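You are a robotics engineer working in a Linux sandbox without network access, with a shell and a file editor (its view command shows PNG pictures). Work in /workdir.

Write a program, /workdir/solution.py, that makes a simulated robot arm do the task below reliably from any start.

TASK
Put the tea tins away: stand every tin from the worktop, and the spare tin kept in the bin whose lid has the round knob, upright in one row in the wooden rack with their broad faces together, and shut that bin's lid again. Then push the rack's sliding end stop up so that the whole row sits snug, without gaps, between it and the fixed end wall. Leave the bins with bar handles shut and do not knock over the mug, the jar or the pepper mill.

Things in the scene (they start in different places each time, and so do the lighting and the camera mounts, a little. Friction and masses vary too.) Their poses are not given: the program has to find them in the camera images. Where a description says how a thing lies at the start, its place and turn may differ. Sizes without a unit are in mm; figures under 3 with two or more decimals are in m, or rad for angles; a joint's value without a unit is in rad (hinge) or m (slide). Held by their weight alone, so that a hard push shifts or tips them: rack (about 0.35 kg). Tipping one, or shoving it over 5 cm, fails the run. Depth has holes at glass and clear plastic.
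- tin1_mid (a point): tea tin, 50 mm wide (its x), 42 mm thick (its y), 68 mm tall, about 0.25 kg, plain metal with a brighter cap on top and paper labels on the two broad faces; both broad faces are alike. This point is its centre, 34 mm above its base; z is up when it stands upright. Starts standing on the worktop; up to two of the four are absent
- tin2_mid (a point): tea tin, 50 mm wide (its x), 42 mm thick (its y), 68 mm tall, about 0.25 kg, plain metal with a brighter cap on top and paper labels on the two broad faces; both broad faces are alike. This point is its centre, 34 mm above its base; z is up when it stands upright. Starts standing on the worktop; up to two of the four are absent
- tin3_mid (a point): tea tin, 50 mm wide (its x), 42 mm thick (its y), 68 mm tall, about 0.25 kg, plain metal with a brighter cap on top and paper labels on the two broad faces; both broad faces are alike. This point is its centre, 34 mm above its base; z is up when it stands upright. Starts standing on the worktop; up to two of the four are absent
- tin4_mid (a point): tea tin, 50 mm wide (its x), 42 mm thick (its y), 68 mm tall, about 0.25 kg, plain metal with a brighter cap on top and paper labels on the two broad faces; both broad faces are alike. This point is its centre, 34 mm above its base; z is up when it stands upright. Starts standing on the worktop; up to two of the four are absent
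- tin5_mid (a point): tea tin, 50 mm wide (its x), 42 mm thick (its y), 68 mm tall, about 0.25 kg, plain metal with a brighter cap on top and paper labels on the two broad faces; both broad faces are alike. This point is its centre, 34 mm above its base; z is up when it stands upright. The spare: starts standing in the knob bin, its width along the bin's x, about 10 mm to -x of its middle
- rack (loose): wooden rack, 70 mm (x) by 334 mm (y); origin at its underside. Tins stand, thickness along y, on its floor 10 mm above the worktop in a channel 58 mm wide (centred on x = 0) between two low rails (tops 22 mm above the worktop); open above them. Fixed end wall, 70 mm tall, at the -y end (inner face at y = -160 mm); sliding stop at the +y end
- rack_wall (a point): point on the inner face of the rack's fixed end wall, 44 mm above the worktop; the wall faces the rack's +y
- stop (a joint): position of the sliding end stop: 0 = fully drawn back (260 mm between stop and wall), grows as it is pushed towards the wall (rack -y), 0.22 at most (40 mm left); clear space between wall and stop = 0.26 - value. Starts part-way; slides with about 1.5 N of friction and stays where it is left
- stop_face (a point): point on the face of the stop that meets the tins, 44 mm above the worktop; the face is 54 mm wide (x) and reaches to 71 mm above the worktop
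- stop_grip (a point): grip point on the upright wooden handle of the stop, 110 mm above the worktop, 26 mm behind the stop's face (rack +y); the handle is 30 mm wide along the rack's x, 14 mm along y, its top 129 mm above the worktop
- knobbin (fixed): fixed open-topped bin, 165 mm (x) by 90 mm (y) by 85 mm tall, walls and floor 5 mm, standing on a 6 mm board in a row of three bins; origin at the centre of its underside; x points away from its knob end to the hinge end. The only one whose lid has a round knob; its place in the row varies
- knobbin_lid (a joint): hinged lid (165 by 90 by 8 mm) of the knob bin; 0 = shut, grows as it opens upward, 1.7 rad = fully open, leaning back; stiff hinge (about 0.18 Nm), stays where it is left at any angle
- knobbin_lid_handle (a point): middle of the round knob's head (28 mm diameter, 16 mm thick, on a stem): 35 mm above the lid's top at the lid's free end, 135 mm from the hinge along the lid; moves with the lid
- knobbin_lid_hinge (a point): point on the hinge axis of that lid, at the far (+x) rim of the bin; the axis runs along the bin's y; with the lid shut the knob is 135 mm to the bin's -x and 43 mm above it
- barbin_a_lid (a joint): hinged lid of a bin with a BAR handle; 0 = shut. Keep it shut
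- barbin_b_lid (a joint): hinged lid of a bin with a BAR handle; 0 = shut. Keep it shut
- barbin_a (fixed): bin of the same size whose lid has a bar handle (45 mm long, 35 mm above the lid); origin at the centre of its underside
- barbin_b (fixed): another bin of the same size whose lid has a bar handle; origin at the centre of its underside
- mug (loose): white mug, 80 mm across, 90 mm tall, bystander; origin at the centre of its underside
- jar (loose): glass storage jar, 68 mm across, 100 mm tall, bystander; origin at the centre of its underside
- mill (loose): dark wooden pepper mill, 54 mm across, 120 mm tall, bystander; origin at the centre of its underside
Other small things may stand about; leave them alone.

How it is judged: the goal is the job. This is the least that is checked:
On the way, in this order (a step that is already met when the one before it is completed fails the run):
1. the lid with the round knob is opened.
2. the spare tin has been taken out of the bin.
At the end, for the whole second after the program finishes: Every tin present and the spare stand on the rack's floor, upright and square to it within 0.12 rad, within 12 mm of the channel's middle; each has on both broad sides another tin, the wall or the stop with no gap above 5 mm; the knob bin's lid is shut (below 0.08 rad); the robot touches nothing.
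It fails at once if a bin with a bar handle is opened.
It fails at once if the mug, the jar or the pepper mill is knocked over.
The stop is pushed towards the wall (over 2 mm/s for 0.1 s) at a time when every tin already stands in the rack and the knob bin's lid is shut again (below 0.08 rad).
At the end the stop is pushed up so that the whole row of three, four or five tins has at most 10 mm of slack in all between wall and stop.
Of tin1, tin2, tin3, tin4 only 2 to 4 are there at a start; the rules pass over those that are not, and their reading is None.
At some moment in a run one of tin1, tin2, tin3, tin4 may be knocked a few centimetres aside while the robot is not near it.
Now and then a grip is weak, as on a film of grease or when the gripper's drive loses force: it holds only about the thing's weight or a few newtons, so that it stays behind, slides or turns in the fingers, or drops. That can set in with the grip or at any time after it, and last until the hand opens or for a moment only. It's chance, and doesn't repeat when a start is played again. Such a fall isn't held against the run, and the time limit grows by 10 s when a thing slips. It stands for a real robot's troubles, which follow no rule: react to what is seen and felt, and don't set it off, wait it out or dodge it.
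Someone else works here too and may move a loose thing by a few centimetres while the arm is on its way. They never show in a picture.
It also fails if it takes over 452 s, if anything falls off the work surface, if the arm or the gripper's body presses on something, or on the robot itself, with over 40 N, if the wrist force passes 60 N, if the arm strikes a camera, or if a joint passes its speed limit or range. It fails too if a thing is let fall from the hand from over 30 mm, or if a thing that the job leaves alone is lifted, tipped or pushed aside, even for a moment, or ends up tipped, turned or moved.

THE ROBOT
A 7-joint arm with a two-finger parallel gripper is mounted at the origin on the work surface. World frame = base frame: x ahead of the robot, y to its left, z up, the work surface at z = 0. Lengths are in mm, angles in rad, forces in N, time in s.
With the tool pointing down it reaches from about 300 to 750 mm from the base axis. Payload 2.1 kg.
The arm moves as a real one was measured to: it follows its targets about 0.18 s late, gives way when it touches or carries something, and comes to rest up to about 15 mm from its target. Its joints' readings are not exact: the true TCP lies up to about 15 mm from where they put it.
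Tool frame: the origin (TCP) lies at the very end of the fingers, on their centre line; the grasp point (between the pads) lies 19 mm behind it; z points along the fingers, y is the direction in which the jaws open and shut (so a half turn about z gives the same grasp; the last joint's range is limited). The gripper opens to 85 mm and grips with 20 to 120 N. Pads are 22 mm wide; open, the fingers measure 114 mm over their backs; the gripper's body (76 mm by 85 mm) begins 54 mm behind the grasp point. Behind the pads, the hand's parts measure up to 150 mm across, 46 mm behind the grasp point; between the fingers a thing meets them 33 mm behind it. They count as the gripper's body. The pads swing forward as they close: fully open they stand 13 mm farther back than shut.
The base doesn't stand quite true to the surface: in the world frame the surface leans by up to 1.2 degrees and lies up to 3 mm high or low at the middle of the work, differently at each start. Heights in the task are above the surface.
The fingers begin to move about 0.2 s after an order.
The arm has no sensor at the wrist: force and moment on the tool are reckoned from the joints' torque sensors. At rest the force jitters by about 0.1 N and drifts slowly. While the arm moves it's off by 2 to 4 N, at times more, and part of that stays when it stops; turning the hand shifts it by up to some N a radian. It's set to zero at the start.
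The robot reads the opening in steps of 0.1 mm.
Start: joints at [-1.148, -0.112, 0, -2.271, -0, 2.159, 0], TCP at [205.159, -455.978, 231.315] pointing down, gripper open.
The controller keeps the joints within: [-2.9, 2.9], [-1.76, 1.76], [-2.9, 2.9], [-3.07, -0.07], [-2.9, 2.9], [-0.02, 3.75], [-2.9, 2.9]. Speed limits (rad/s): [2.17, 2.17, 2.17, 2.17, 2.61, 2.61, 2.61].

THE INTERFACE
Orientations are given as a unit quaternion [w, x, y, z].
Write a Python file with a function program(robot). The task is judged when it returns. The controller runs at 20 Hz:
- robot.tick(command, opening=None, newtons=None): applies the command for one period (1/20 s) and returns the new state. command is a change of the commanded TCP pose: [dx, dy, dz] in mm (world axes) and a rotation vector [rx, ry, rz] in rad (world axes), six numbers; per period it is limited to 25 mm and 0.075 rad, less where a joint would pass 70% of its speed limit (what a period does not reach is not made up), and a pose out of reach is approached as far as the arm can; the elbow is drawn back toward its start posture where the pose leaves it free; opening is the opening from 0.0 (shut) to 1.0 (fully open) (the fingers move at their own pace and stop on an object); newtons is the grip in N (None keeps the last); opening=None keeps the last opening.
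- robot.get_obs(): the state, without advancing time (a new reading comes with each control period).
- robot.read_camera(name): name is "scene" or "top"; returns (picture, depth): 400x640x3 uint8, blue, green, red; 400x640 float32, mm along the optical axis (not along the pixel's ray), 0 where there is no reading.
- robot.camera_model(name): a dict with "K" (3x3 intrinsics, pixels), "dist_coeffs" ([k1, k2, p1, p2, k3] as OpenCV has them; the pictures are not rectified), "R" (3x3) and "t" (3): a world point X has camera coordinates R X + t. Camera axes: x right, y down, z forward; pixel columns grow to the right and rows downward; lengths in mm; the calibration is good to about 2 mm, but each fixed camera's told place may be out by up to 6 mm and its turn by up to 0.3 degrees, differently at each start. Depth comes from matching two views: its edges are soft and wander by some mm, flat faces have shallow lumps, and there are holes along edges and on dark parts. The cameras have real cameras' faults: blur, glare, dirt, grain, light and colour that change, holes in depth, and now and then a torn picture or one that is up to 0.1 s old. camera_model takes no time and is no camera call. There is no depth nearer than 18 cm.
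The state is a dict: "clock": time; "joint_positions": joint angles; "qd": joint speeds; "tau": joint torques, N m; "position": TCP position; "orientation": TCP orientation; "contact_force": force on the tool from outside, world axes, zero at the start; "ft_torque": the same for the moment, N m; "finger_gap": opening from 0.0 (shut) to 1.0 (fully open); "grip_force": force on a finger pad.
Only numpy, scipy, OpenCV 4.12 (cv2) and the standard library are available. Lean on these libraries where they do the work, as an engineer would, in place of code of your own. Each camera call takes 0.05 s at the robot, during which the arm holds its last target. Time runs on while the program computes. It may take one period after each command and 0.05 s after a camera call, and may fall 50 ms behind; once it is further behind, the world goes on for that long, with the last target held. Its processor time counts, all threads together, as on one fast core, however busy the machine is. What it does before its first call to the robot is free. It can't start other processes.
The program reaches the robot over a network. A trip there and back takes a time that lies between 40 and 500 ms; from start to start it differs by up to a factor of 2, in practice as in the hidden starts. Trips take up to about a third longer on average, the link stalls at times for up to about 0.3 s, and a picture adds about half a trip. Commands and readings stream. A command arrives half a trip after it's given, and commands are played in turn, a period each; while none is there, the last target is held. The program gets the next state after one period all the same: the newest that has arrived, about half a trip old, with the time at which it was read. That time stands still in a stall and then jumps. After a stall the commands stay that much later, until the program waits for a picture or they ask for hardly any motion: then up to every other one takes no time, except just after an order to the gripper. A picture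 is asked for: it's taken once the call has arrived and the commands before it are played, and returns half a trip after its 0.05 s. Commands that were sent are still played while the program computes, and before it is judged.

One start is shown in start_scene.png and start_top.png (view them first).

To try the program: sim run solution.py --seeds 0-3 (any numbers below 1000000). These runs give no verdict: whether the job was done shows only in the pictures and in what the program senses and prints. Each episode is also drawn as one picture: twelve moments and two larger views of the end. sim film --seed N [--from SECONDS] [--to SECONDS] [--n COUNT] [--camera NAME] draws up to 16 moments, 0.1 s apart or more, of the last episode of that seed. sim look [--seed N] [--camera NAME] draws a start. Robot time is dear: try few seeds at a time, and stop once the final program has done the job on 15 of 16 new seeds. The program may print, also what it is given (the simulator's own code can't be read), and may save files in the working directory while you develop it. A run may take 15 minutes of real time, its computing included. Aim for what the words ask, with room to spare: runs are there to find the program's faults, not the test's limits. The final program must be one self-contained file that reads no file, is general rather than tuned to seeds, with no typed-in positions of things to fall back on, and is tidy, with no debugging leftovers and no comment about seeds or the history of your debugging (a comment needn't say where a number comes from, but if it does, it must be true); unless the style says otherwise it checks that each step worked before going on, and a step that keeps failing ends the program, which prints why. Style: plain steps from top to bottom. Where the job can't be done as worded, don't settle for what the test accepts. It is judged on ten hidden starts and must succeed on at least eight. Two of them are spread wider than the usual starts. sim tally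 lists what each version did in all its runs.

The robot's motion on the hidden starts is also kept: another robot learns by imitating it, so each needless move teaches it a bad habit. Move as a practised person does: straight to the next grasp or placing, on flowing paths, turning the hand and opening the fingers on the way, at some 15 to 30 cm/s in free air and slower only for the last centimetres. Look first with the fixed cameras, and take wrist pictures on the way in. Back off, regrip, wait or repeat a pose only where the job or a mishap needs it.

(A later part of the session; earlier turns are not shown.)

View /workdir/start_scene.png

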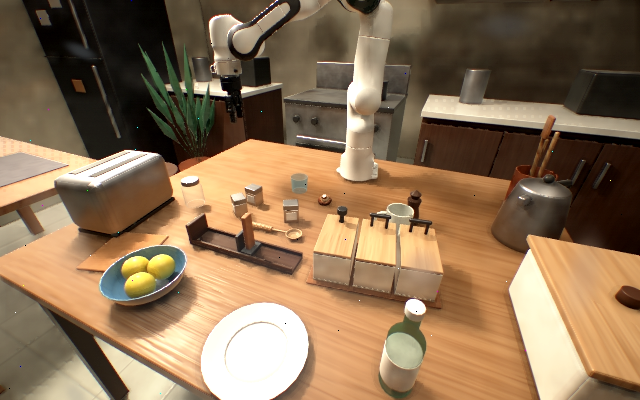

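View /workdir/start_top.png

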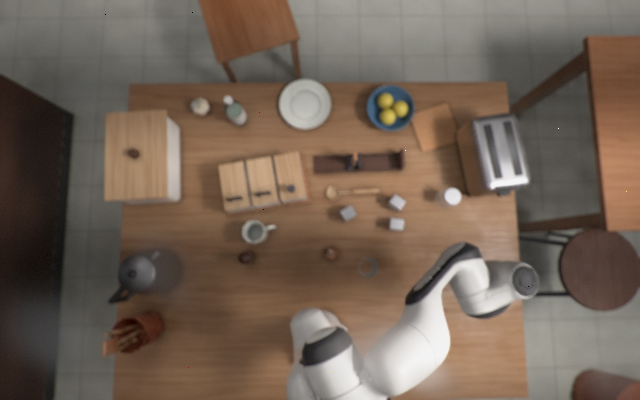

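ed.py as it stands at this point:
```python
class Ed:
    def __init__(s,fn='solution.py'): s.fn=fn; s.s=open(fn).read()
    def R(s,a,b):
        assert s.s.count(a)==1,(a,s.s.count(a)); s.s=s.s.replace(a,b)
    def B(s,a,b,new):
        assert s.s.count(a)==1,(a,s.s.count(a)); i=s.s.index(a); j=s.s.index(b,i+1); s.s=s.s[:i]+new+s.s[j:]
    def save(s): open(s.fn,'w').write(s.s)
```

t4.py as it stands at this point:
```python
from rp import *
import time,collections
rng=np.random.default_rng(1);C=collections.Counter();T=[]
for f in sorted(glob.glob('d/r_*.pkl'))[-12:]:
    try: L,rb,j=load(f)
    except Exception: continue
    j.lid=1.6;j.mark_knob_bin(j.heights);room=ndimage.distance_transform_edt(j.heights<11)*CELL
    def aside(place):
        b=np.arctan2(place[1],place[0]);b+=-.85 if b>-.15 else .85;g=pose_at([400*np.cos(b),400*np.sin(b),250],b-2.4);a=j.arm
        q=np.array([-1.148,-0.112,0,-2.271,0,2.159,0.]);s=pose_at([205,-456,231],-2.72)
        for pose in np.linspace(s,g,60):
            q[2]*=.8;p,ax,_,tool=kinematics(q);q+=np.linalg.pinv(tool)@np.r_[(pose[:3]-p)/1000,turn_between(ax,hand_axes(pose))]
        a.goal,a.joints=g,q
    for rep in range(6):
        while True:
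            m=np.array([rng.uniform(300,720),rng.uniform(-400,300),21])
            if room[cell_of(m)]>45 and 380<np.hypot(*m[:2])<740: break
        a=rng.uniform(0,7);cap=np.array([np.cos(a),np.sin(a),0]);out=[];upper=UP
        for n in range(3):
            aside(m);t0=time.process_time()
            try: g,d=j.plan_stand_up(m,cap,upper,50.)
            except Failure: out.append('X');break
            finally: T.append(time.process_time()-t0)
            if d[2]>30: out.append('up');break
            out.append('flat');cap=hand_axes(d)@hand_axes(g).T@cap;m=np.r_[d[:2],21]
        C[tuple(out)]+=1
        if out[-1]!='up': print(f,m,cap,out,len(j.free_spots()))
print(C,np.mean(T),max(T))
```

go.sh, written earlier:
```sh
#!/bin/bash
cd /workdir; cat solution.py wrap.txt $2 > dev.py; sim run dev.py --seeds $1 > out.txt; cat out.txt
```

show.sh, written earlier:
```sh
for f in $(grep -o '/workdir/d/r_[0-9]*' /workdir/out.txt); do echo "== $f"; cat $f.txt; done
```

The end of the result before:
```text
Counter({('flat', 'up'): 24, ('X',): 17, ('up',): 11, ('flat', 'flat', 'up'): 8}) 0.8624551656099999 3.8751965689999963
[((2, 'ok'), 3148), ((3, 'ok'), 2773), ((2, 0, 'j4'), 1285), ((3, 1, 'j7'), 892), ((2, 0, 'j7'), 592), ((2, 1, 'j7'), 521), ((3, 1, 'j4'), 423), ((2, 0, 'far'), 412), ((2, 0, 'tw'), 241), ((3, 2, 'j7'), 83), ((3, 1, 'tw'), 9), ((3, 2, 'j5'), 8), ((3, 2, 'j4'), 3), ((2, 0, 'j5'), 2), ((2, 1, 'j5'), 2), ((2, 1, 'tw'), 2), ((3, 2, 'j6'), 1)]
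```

```bash
cd /workdir && python3 - <<'E'
from ed import Ed
e=Ed()
e.R("any(room > 15 for room, _ in grasps(down[:3], heading, UP, (0.9,)))","any(room > 9 for room, _ in grasps(down[:3], heading, UP, (0.75,)))")
e.R("grasps(middle, cap, upper, (0.8, 1.1))","grasps(middle, cap, upper, (0.75, 0.6, 1.1))")
e.R("self.free_spots()[:10]","self.free_spots()[:16]")
e.save()
E
python3 t4.py | tail -8
```

```text
d/r_26240419.pkl [373.5 -70.5  21. ] [-0.33  0.94  0.  ] ['flat', 'flat', 'flat'] 13
d/r_26240419.pkl [373.5 -70.5  21. ] [-0.33  0.94  0.  ] ['flat', 'flat', 'flat'] 13
d/r_26240419.pkl [373.5 -70.5  21. ] [-0.33  0.94  0.  ] ['flat', 'flat', 'flat'] 13
d/r_26240419.pkl [373.5 -70.5  21. ] [-0.33  0.94  0.  ] ['flat', 'flat', 'flat'] 13
d/r_2692827283.pkl [ 478.5 -217.5   21. ] [ 0.81  0.58 -0.  ] ['flat', 'flat', 'flat'] 21
d/r_2713163862.pkl [ 478.5 -217.5   21. ] [0.81 0.58 0.  ] ['flat', 'flat', 'flat'] 21
Counter({('flat', 'up'): 25, ('up',): 22, ('flat', 'flat', 'up'): 7, ('flat', 'flat', 'flat'): 6}) 0.28164300038738715 1.8978873790000037
```

```bash
cd /workdir && python3 - <<'E'
from ed import Ed
e=Ed()
e.B('''        joints, start = self.joints.copy(), self.goal
''','''

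# ---------------------------------------------------------------- the job''','''        joints = self.joints.copy()
        bearings = [np.arctan2(pose[1], pose[0]) for pose in (self.goal, poses[0])]
        midway = (self.goal + poses[0]) / 2
        midway[:2] = 480 * np.array([np.cos(np.mean(bearings)), np.sin(np.mean(bearings))])
        path = [self.goal, midway, *poses]      # round the base, as the routes go
        for start, end in zip(path, path[1:]):
            for pose in np.linspace(start, end, 12)[1:]:
                joints[2] *= 0.9
                position, axes, _, tool = kinematics(joints)
                step = np.r_[(pose[:3] - position) / 1000, turn_between(axes, hand_axes(pose))]
                joints += np.linalg.pinv(tool) @ step
                room = np.minimum(joints - JOINT_LOW, JOINT_HIGH - joints).min()
                if room < 0.2 or abs(joints[2]) > 1.0 or elbow_bend(pose) < 0.4:
                    return False
        return True
''')
e.R('''                down = ending(grasp, spot, heading, UP)
''','''                down = ending(grasp, spot, heading, UP) if apart(spot, middle) > 50 else None
''')
e.save()
E
python3 t4.py | tail -8; sim run solution.py --seeds 20
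```

```text
Counter({('flat', 'up'): 29, ('up',): 22, ('flat', 'flat', 'up'): 9}) 0.2724572324485981 1.795900889000002
seed 20: ran (63.24 s, 0.97 s of it while the program computed)
  peaks (forces smoothed over 0.04 s; joint_speed as a share of its limit): {'wrist_N': 16.58, 'joint_speed': 0.6}; upsets: ['tin1 was moved 26 mm at 2.2 s']
  printed:
    Setback: a tin had to be set down on the way
    Done: 3 tins stand in the rack with 0.4 mm of slack.
seed 20 drawn, picture: /workdir/pics/film_57_20.png
1 run
```

View /workdir/pics/film_57_20.png

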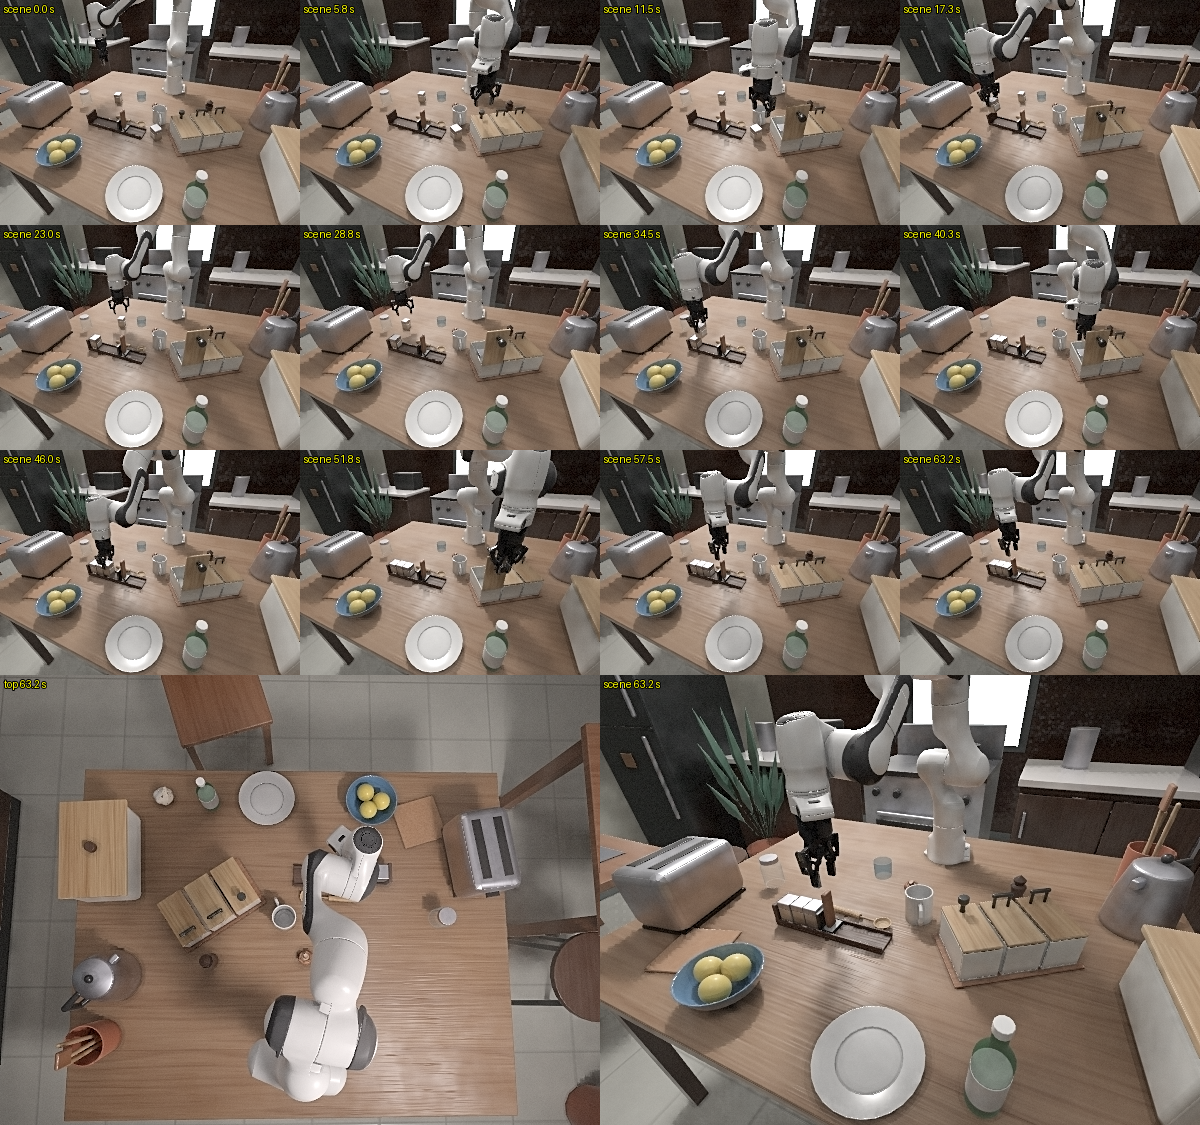

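```bash
cd /workdir && python3 - <<'E'
from ed import Ed
e=Ed()
e.R('''        if found:
            tin[:] = found[0]
''','''        if found:
            mark(self.heights, tin, (-36, 36, -32, 32), 0)
            self.note_obstacles(self.view, self.points)
            tin[:] = found[0]
''')
e.save()
E
./go.sh 20 | cut -c1-200 | grep -v "see_rack\|see_row\|see_hand\|settle"
```

```text
seed 20: ran (54.58 s, 1.07 s of it while the program computed)
  peaks (forces smoothed over 0.04 s; joint_speed as a share of its limit): {'wrist_N': 16.52, 'joint_speed': 0.59}; upsets: ['tin1 was moved 26 mm at 2.2 s']
  printed:
    /workdir/d/r_2792913333.pkl
    Done: 3 tins stand in the rack with 0.1 mm of slack.
seed 20 drawn, picture: /workdir/pics/film_58_20.png
1 run
```

```bash
cd /workdir && sim run solution.py --seeds 100-103 && sim run solution.py --seeds 104-107
```

```text
seed 100: ran (93.69 s, 1.69 s of it while the program computed)
  peaks (forces smoothed over 0.04 s; joint_speed as a share of its limit): {'wrist_N': 16.47, 'joint_speed': 0.46}; upsets: ['tin4 knocked at 8.1 s']
  printed:
    Setback: a tin had to be set down on the way
    Setback: a tin went astray
    Setback: a tin had to be set down on the way
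    Done: 4 tins stand in the rack with 0.0 mm of slack.
seed 101: ran (60.94 s, 1.61 s of it while the program computed)
  peaks (forces smoothed over 0.04 s; joint_speed as a share of its limit): {'wrist_N': 16.99, 'joint_speed': 0.6}; upsets: ['tin1 knocked at 30.5 s']
  printed:
    Done: 4 tins stand in the rack with 0.4 mm of slack.
seed 102: ran (81.46 s, 1.87 s of it while the program computed)
  peaks (forces smoothed over 0.04 s; joint_speed as a share of its limit): {'wrist_N': 18.01, 'joint_speed': 0.51}; upsets: ['tin1 was moved 26 mm at 3.1 s', 'tin3 knocked at 10.8 s']
  printed:
    Done: 5 tins stand in the rack with 0.5 mm of slack.
seed 103: ran (61.2 s, 1.27 s of it while the program computed)
  peaks (forces smoothed over 0.04 s; joint_speed as a share of its limit): {'wrist_N': 16.16, 'joint_speed': 0.58}; upsets: ['tin2 was moved 18 mm at 3.6 s', 'tin4 knocked at 35.6 s']
  printed:
    Done: 3 tins stand in the rack with 1.1 mm of slack.
seed 100 drawn, picture: /workdir/pics/film_62_100.png
seed 101 drawn, picture: /workdir/pics/film_62_101.png
seed 102 drawn, picture: /workdir/pics/film_62_102.png
seed 103 drawn, picture: /workdir/pics/film_62_103.png
4 run
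seed 104: ran (55.19 s, 1.01 s of it while the program computed)
  peaks (forces smoothed over 0.04 s; joint_speed as a share of its limit): {'wrist_N': 16.06, 'joint_speed': 0.53}; upsets: ['tin2 knocked at 29.1 s']
  printed:
    Done: 3 tins stand in the rack with 0.2 mm of slack.
seed 105: ran (78.49 s, 1.86 s of it while the program computed)
  peaks (forces smoothed over 0.04 s; joint_speed as a share of its limit): {'wrist_N': 18.03, 'joint_speed': 0.59}; upsets: ['tin1 was moved 29 mm at 12.1 s', 'tin2 knocked at 29.2 s']
  printed:
    Done: 5 tins stand in the rack with 0.2 mm of slack.
seed 106: ran (85.66 s, 1.71 s of it while the program computed)
  peaks (forces smoothed over 0.04 s; joint_speed as a share of its limit): {'wrist_N': 18.19, 'joint_speed': 0.48}; upsets: ['tin2 knocked at 46.6 s']
  printed:
    Done: 5 tins stand in the rack with 0.4 mm of slack.
seed 107: ran (67.43 s, 1.21 s of it while the program computed)
  peaks (forces smoothed over 0.04 s; joint_speed as a share of its limit): {'wrist_N': 17.19, 'joint_speed': 0.57}; upsets: ['tin2 knocked at 52.1 s']
  printed:
    Done: 4 tins stand in the rack with 0.2 mm of slack.
seed 104 drawn, picture: /workdir/pics/film_66_104.png
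seed 105 drawn, picture: /workdir/pics/film_66_105.png
seed 106 drawn, picture: /workdir/pics/film_66_106.png
seed 107 drawn, picture: /workdir/pics/film_66_107.png
4 run
```

```bash
cd /workdir && cat > ends.py <<'E'
import cv2,glob,os,sys,numpy as np
ims=[]
for s in sys.argv[1:]:
    f=max(glob.glob(f'pics/film_*_{s}.png'),key=os.path.getmtime);im=cv2.resize(cv2.imread(f)[820:1010,680:1140],None,fx=2,fy=2,interpolation=cv2.INTER_CUBIC)
    cv2.putText(im,s,(5,25),0,.9,(0,255,255),2);ims.append(im)
cv2.imwrite('pics/ends.png',np.vstack([np.hstack(ims[i:i+2]) for i in range(0,len(ims),2)]))
E
python3 ends.py 100 101 102 103 104 105 106 107; sim film --seed 100 --from 9 --to 54 --n 16
```

View /workdir/pics/ends.png

```text
picture: /workdir/pics/part_3_100.png
```

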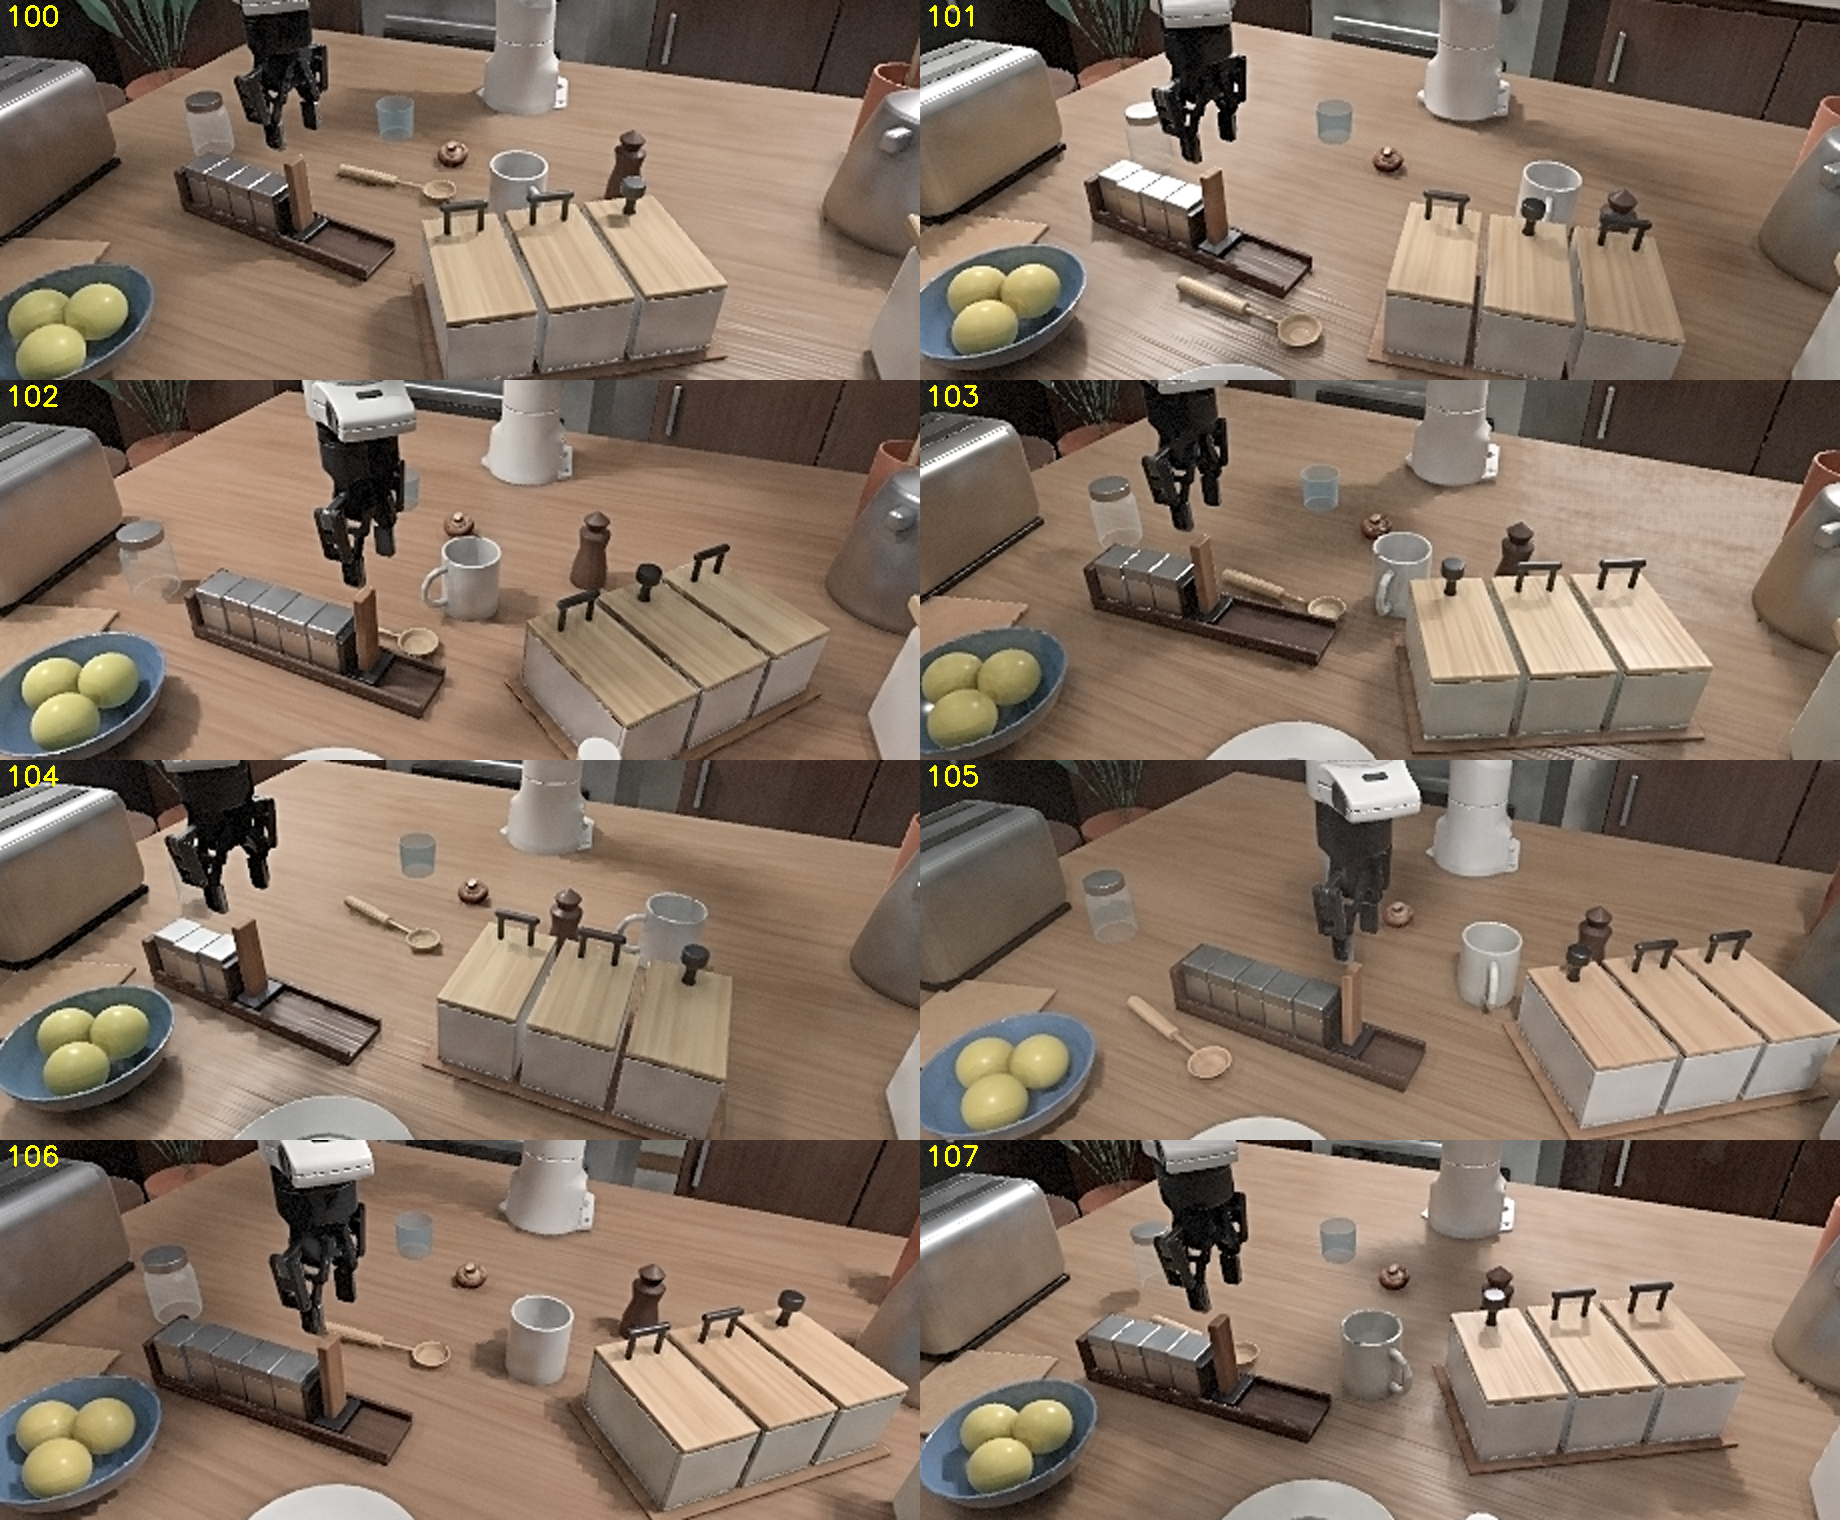

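View /workdir/pics/part_3_100.png

```bash
cd /workdir && ./go.sh 100 | cut -c1-260 | grep -v "see_hand\|settle"; sh show.sh | cut -c1-330 | grep -v "see_hand\|settle\|see_rack" | head -70
```

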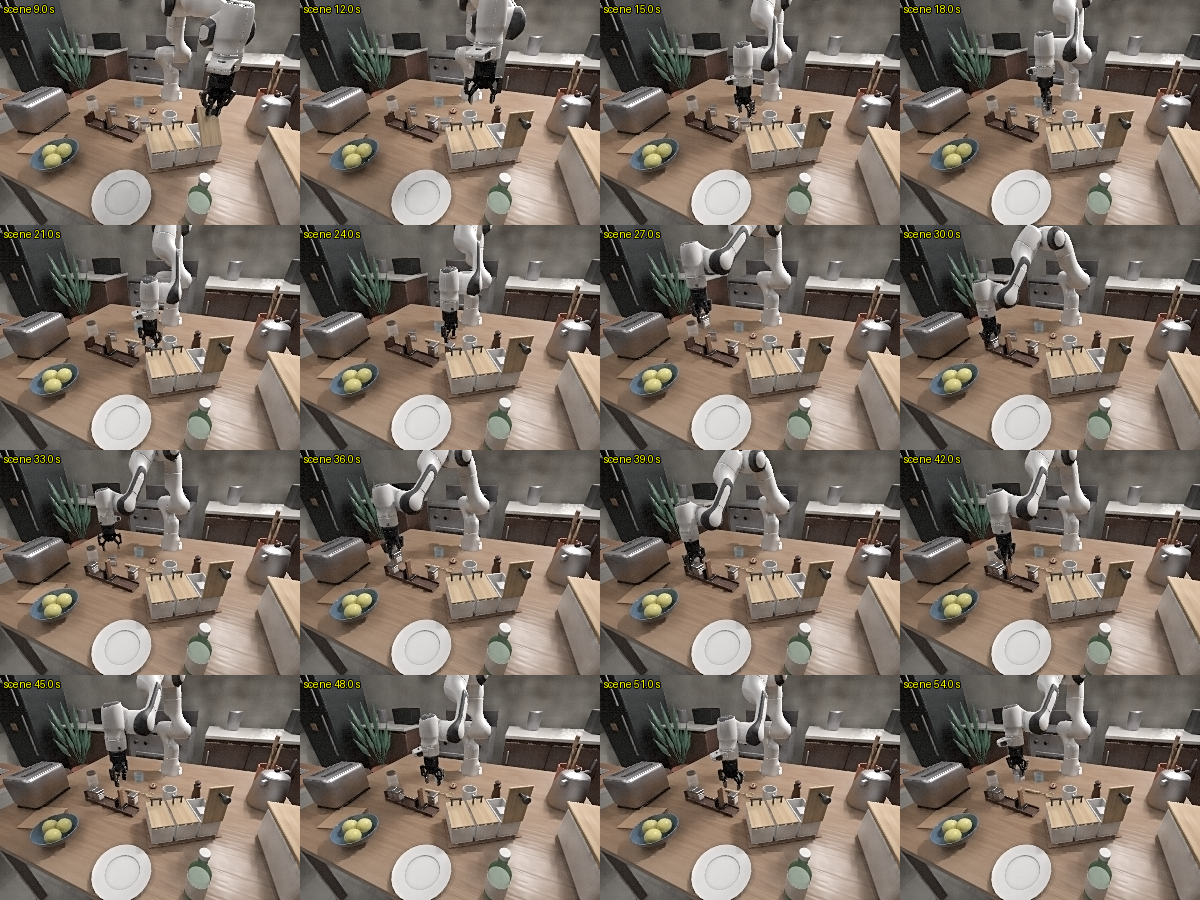

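```text
seed 100: ran (98.62 s, 2.12 s of it while the program computed)
  peaks (forces smoothed over 0.04 s; joint_speed as a share of its limit): {'wrist_N': 16.37, 'joint_speed': 0.46}; upsets: ['tin4 knocked at 8.1 s']
  printed:
    /workdir/d/r_2833701674.pkl
    Setback: a tin had to be set down on the way
    Setback: a tin went astray
    Setback: a tin had to be set down on the way
    Done: 4 tins stand in the rack with 0.3 mm of slack.
seed 100 drawn, picture: /workdir/pics/film_67_100.png
1 run
== /workdir/d/r_2833701674
  1.1 survey None [ 544.37 -182.8    -0.11  122.32] [516.37 288.51   0.56] [array([ 398.37, -273.85,    2.21,    0.  ,    0.  ,    0.  ]), array([449.93, -92.54,   3.08,   0.  ,   0.  ,   0.  ]), array([466.16, -12.81,   1.91,   0.  ,   0.  ,   0.  ])] 
  1.1 >> swing_lid 1.6
  5.8 see_lid None 0.01 cpu 0.00
  7.4 wait_for_grip 26.96 25.04 track [ 1.1   1.58 -1.99  0.21 -0.11 -0.07] 
 10.2 swing_lid None 1.58 
 10.2 >> pick [466.16 -12.81   1.91   0.     0.     0.  ]
 13.6 see_tin_again None [466.18 -13.21   1.92   0.     0.     0.  ] cpu 0.02
 13.6 see_row True 0.0 0 cpu 0.00
 16.6 wait_for_grip 41.01 61.97 track [ 2.85 -0.27 -2.44  0.4  -0.65  0.15] 
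 16.6 pick Grasp(room=np.float64(22.455090539396), pose=array([466.18, -13.21,  34.  ,  -2.79,   0.  ,   0.  ]), gap=66.0, depth=34, across=42.0) 1.58 
 16.6 >> set_aside
 20.2 set_aside None 1.58 
 20.2 >> pick [457.5   13.5   -0.11   0.     0.     0.  ]
 23.2 see_tin_again None [456.41  13.73  -0.11   0.     0.     0.  ] cpu 0.02
 23.2 see_row True 0.0 0 cpu 0.00
 24.9 wait_for_grip 49.0 62.22 track [ 0.39  0.39 -2.46  0.55 -0.58  0.07] 
 24.9 pick Grasp(room=np.float64(21.55173949195444), pose=array([456.41,  13.73,  34.  ,  -3.26,   0.  ,   0.  ]), gap=74.0, depth=34, across=50.0) 1.58 
 24.9 >> place 34
 27.8 see_row True 0.0 0 cpu 0.00
 27.8 see_held_tin [ 2.49 -0.63 -1.85 -0.04] cpu 0.01
 29.8 place True 1.58 
 29.8 >> pick [ 398.37 -273.85    2.21    0.      0.      0.  ]
 32.1 see_tin_again None [ 398.6  -274.22    2.21    0.      0.      0.  ] cpu 0.02
 32.1 see_row True 43.4 42 cpu 0.00
 33.8 wait_for_grip 49.41 60.99 track [-0.27  0.81 -1.76  0.48 -0.46  0.26] 
 33.8 pick Grasp(room=np.float64(28.481125924424415), pose=array([ 398.6 , -274.22,   34.  ,   -4.08,    0.  ,    0.  ]), gap=74.0, depth=34, across=50.0) 1.58 
 33.8 >> place 34
 36.3 see_row True 43.2 42 cpu 0.00
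 36.3 see_held_tin [-2.36 -0.02  0.35  0.  ] cpu 0.01
 38.3 place True 1.58 
 40.2 see_row True 87.03 84 cpu 0.01
 40.2 >> slide_stop
 41.6 wait_for_grip 28.91 45.66 track [ 0.85  1.18 -1.49  0.42 -0.2   0.01] 
 41.6 >> stroke 207.03 1.5 10.0
 43.5 stroke True 1.58 
 43.9 slide_stop True 1.58 
 43.9 >> pick [449.93 -92.54   3.08   0.     0.     0.  ]
 47.3 >> recover [449.93 -92.54   3.08   0.     0.     0.  ]
 48.7 see_row True 87.68 84 cpu 0.01
 51.4 see_row True 86.29 84 cpu 0.00
 52.0 recover None 1.58 
 52.0 >> pick [486.17 -78.7    3.18   0.     0.     0.  ]
 54.9 see_tin_again None [486.11 -78.64   3.18   0.     0.     0.  ] cpu 0.02
 54.9 see_row True 87.75 84 cpu 0.01
 56.5 wait_for_grip 41.93 58.98 track [ 2.73 -0.26 -1.56  0.52 -0.74 -0.02] 
 56.5 pick Grasp(room=np.float64(19.25969457068617), pose=array([486.11, -78.64,  34.  ,  -1.54,   0.  ,   0.  ]), gap=66.0, depth=34, across=42.0) 1.58 
 56.5 >> set_aside
 59.9 set_aside None 1.58 
 59.9 >> pick [478.5   13.5   -0.11   0.     0.     0.  ]
 62.9 see_tin_again None [477.87  14.68  -0.15   0.     0.     0.  ] cpu 0.02
 62.9 see_row True 87.86 84 cpu 0.01
 64.7 wait_for_grip 49.11 61.64 track [ 1.61 -1.6  -1.91  0.62 -0.55  0.05] 
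 64.7 pick Grasp(room=np.float64(21.827631158458807), pose=array([477.87,  14.68,  34.  ,  -3.29,   0.  ,   0.  ]), gap=74.0, depth=34, across=50.0) 1.58 
 64.7 >> place 34
 67.3 see_row True 87.45 84 cpu 0.00
 67.3 see_held_tin [ 0.02  0.1  -3.67  0.02] cpu 0.00
 69.4 place True 1.58 
 70.1 find_spare None [array([507.29, 287.27,   0.58,  11.  ,   0.  ,   0.  ])] 
 70.1 >> pick [507.29 287.27   0.58  11.     0.     0.  ]
 75.2 wait_for_grip 48.9 61.43 track [ 3.64  1.07 -0.98  0.07 -0.01 -0.1 ] 
 75.2 pick Grasp(room=np.float64(14.0), pose=array([507.29, 287.27,  52.  ,  -2.56,   0.  ,   0.  ]), gap=74.0, depth=27, across=50.0) 1.58 
 75.2 >> place 27
 78.8 see_row True 131.38 126 cpu 0.00
 78.8 see_held_tin [-7.14 -0.03  4.3  -0.01] cpu 0.01
 80.9 place True 1.58 
 80.9 >> swing_lid 0.0
 84.7 see_lid None 1.58 cpu 0.01
 86.4 wait_for_grip 26.86 25.68 track [ 1.76  2.05 -0.43  0.23 -1.25 -1.33] 
 89.2 swing_lid None 0.0
```

```bash
cd /workdir && sim run solution.py --seeds 108-111 | grep -v drawn && sim run solution.py --seeds 112-115 | grep -v drawn; python3 ends.py 108 109 110 111 112 113 114 115
```

View /workdir/pics/ends.png

```text
seed 108: ran (84.61 s, 2.12 s of it while the program computed)
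  peaks (forces smoothed over 0.04 s; joint_speed as a share of its limit): {'wrist_N': 16.7, 'joint_speed': 0.55}; upsets: ['tin1 was moved 27 mm at 3.1 s', 'tin2 knocked at 54.0 s']
  printed:
    Done: 5 tins stand in the rack with 0.5 mm of slack.
seed 109: ran (58.48 s, 1.24 s of it while the program computed)
  peaks (forces smoothed over 0.04 s; joint_speed as a share of its limit): {'wrist_N': 16.83, 'joint_speed': 0.48}
  printed:
    Done: 3 tins stand in the rack with 0.8 mm of slack.
seed 110: ran (87.56 s, 2.01 s of it while the program computed)
  peaks (forces smoothed over 0.04 s; joint_speed as a share of its limit): {'wrist_N': 17.1, 'joint_speed': 0.59}; upsets: ['tin3 knocked at 48.8 s']
  printed:
    Setback: a tin went astray
    Done: 5 tins stand in the rack with 0.4 mm of slack.
seed 111: ran (59.33 s, 1.14 s of it while the program computed)
  peaks (forces smoothed over 0.04 s; joint_speed as a share of its limit): {'wrist_N': 16.69, 'joint_speed': 0.48}; upsets: ['tin1 knocked at 12.8 s']
  printed:
    Done: 3 tins stand in the rack with 0.2 mm of slack.
4 run
seed 112: ran (66.99 s, 1.2 s of it while the program computed)
  peaks (forces smoothed over 0.04 s; joint_speed as a share of its limit): {'wrist_N': 17.34, 'joint_speed': 0.58}; upsets: ['tin1 knocked at 53.8 s']
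  printed:
    Done: 4 tins stand in the rack with 1.2 mm of slack.
seed 113: ran (70.22 s, 1.38 s of it while the program computed)
  peaks (forces smoothed over 0.04 s; joint_speed as a share of its limit): {'wrist_N': 16.98, 'joint_speed': 0.49}
  printed:
    Done: 4 tins stand in the rack with 0.0 mm of slack.
seed 114: ran (59.92 s, 2.27 s of it while the program computed)
  peaks (forces smoothed over 0.04 s; joint_speed as a share of its limit): {'wrist_N': 16.94, 'joint_speed': 0.48}; upsets: ['tin3 knocked at 8.9 s']
  printed:
    Setback: a tin went astray
    Done: 3 tins stand in the rack with 1.4 mm of slack.
seed 115: ran (81.83 s, 1.82 s of it while the program computed)
  peaks (forces smoothed over 0.04 s; joint_speed as a share of its limit): {'wrist_N': 16.93, 'joint_speed': 0.5}; upsets: ['tin1 knocked at 35.2 s']
  printed:
    Done: 5 tins stand in the rack with 1.7 mm of slack.
4 run
```

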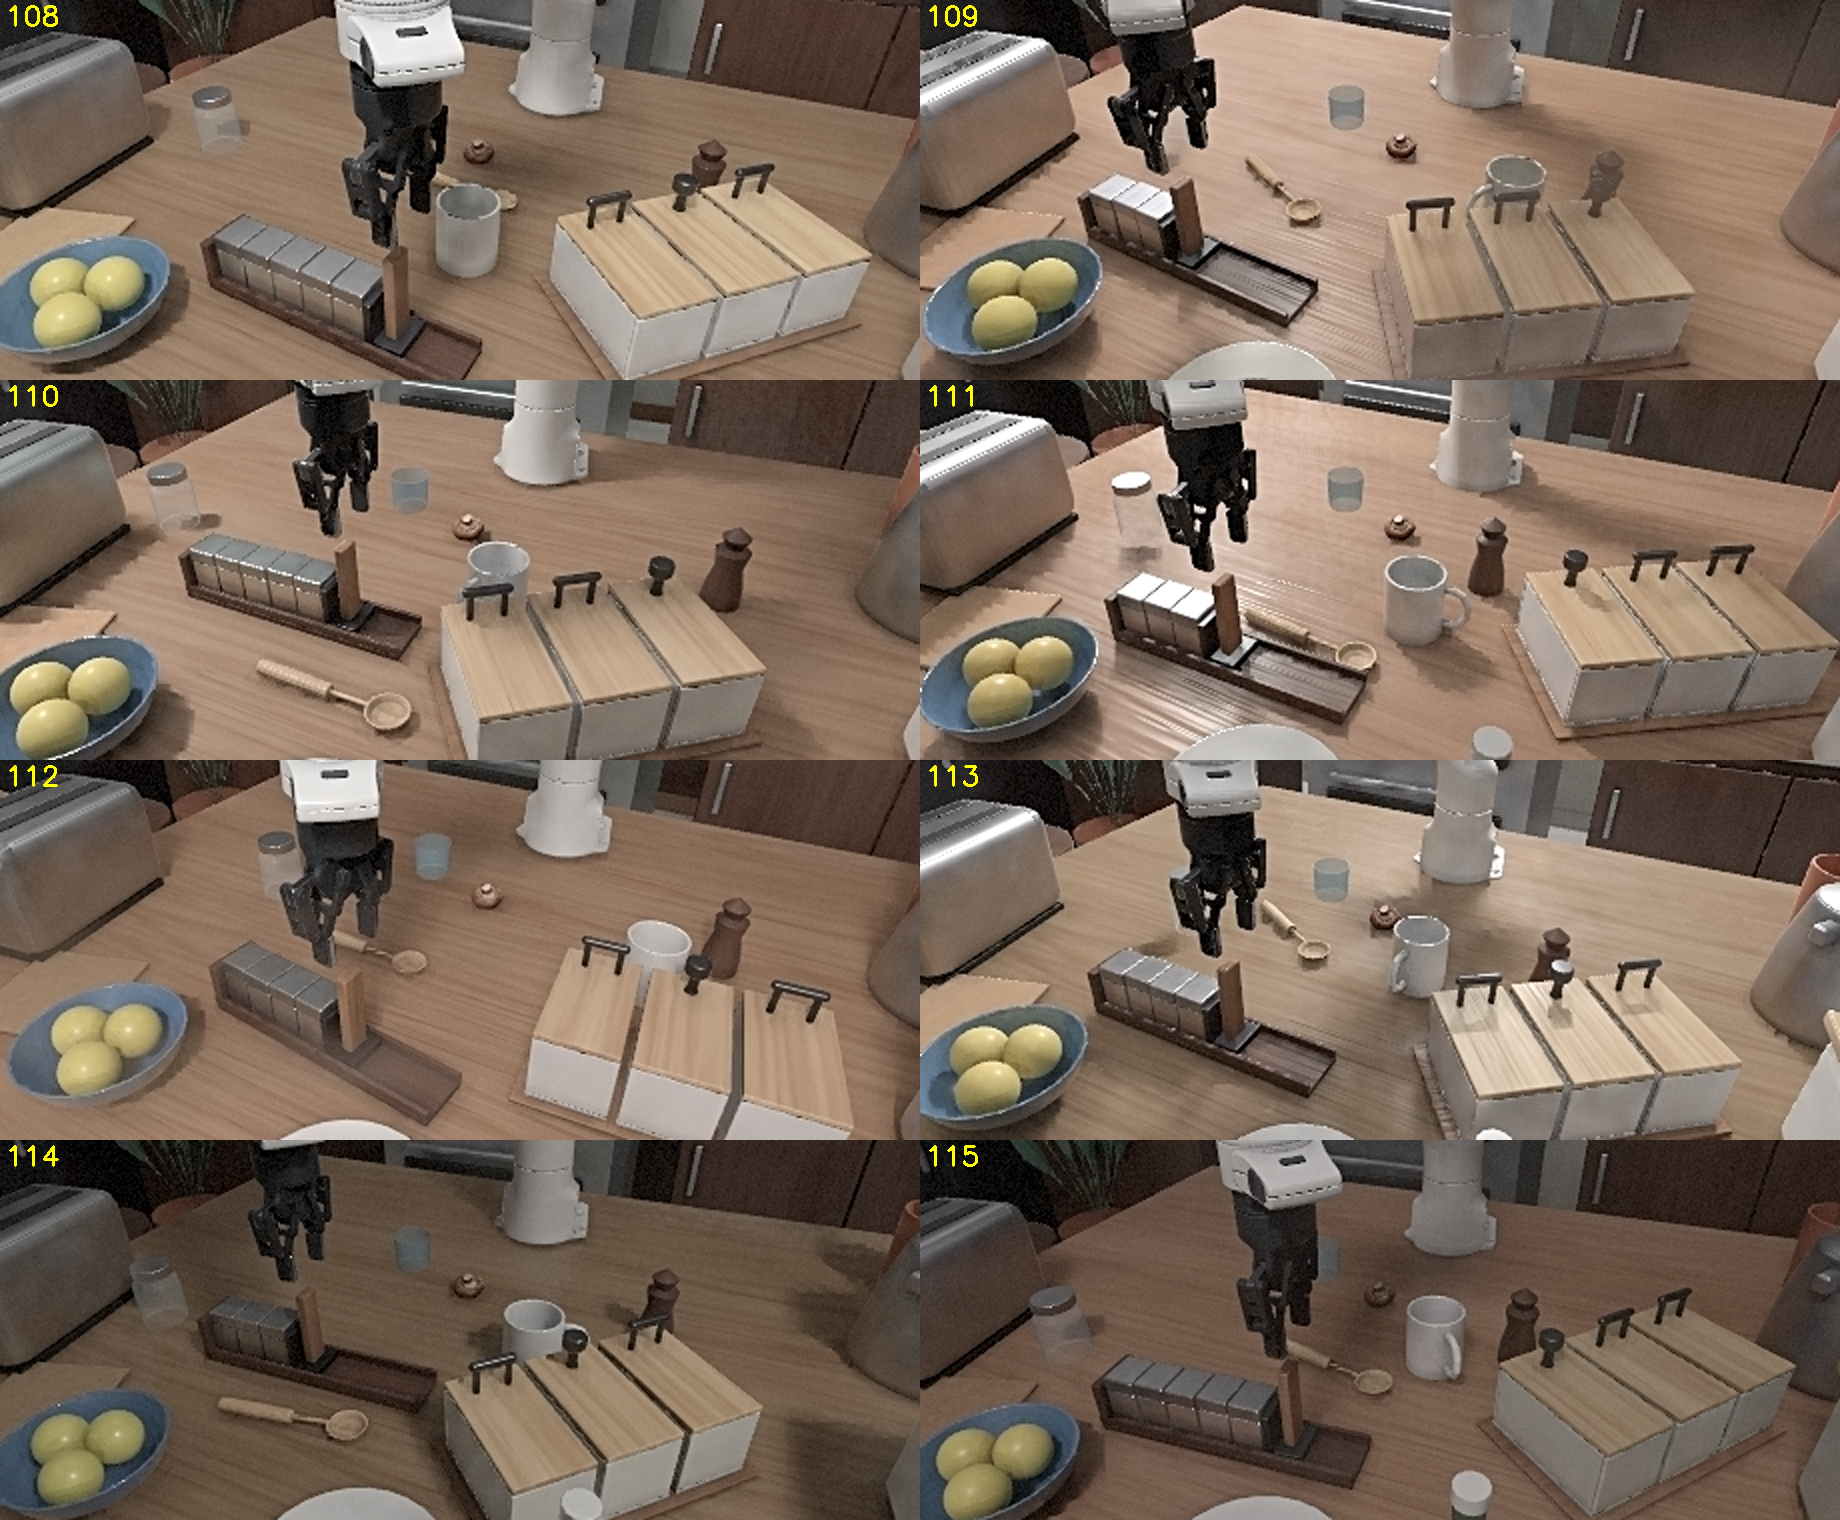

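```bash
cd /workdir && sim tally | tail -9; sim film --seed 114 --from 9 --to 32 --n 16; sim film --seed 110 --from 10 --to 70 --n 16; grep -n "open(\|import \|print(" solution.py; wc -l solution.py
```

```text
version 10, dev.py: 3 runs, on seeds 15-17; peak wrist force 12 N, highest fall 9 mm, largest shift of a thing to be left alone 0 mm
version 11, dev.py: 3 runs, on seeds 16-18; peak wrist force 60 N, highest fall 18 mm, largest shift of a thing to be left alone 1 mm
version 12, dev.py: 4 runs, on seeds 30-33; peak wrist force 23 N, highest fall 0 mm, largest shift of a thing to be left alone 0 mm
version 13, dev.py: 2 runs, on seeds 34-35; peak wrist force 10 N, highest fall 64 mm, largest shift of a thing to be left alone 4 mm
version 14, dev.py: 2 runs, on seeds 34-35; peak wrist force 28 N, highest fall 59 mm, largest shift of a thing to be left alone 12 mm
version 15, dev.py: 2 runs, on seeds 34-35; peak wrist force 17 N, highest fall 64 mm, largest shift of a thing to be left alone 11 mm
version 16, solution.py: 1 runs, on seeds 20; peak wrist force 17 N, highest fall 0 mm, largest shift of a thing to be left alone 0 mm
version 17, dev.py: 2 runs, on seeds 20,100; peak wrist force 16 N, highest fall 0 mm, largest shift of a thing to be left alone 0 mm
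version 18, solution.py as it stands: 16 runs, on seeds 100-115; peak wrist force 18 N, highest fall 0 mm, largest shift of a thing to be left alone 2 mm
picture: /workdir/pics/part_4_114.png
picture: /workdir/pics/part_5_110.png
8:from collections import namedtuple
9:from itertools import product
11:import cv2
12:import numpy as np
13:from scipy import ndimage
14:from scipy.optimize import least_squares
15:from scipy.spatial.transform import Rotation
702:        print("Setback:", what)
1476:    print(f"Done: {job.stowed} tins stand in the rack with {job.rack[3] - job.stowed * THICK:.1f} mm of slack.")
1483:        print("Stopped:", reason)
1483 solution.py
```

View /workdir/pics/part_4_114.png

View /workdir/pics/part_5_110.png

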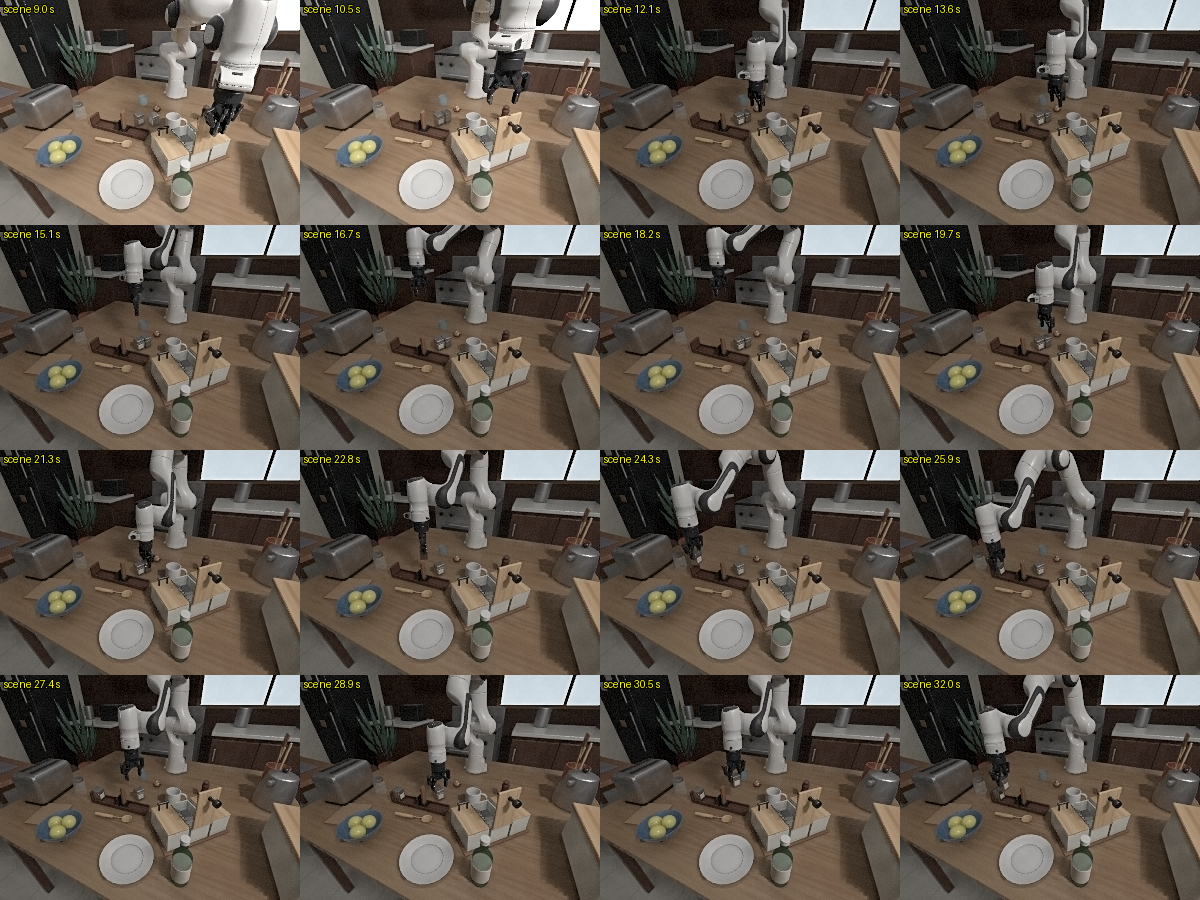

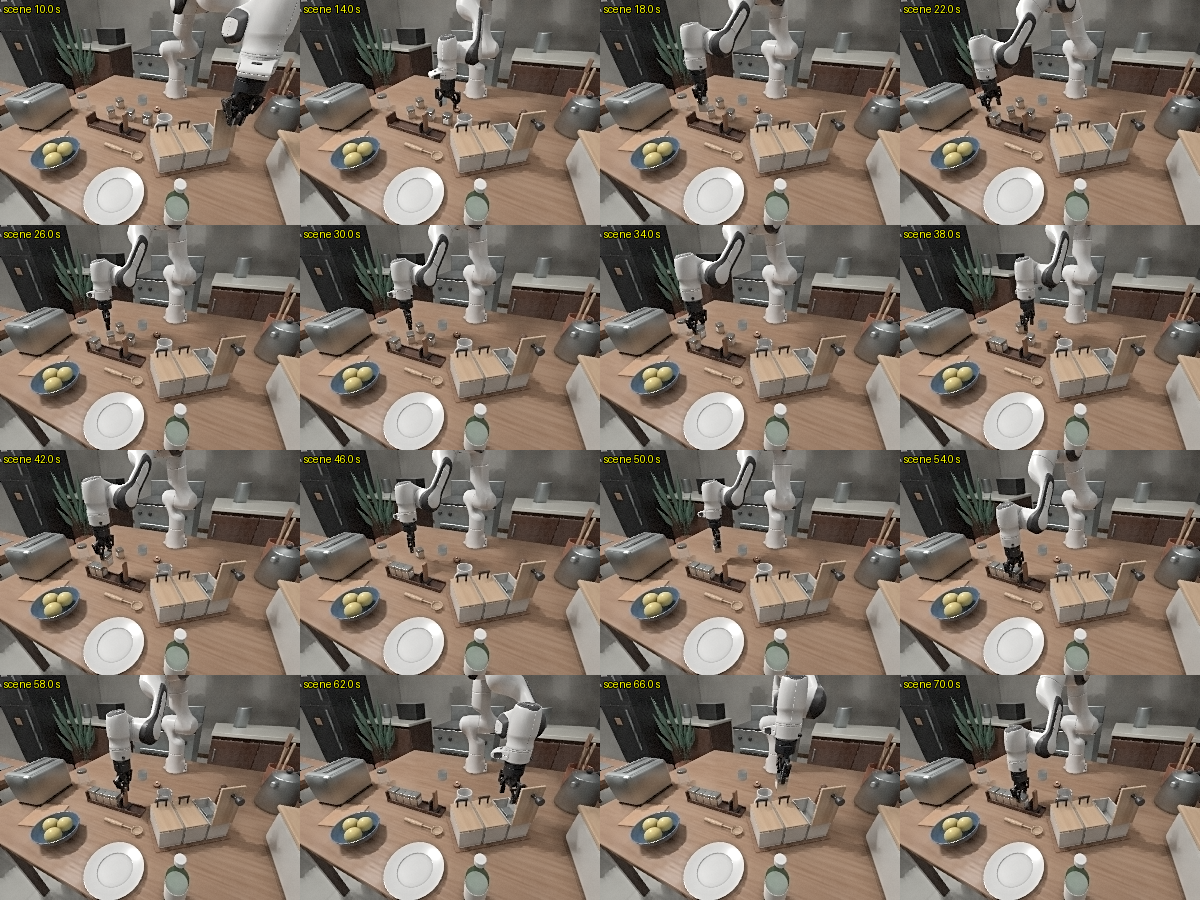

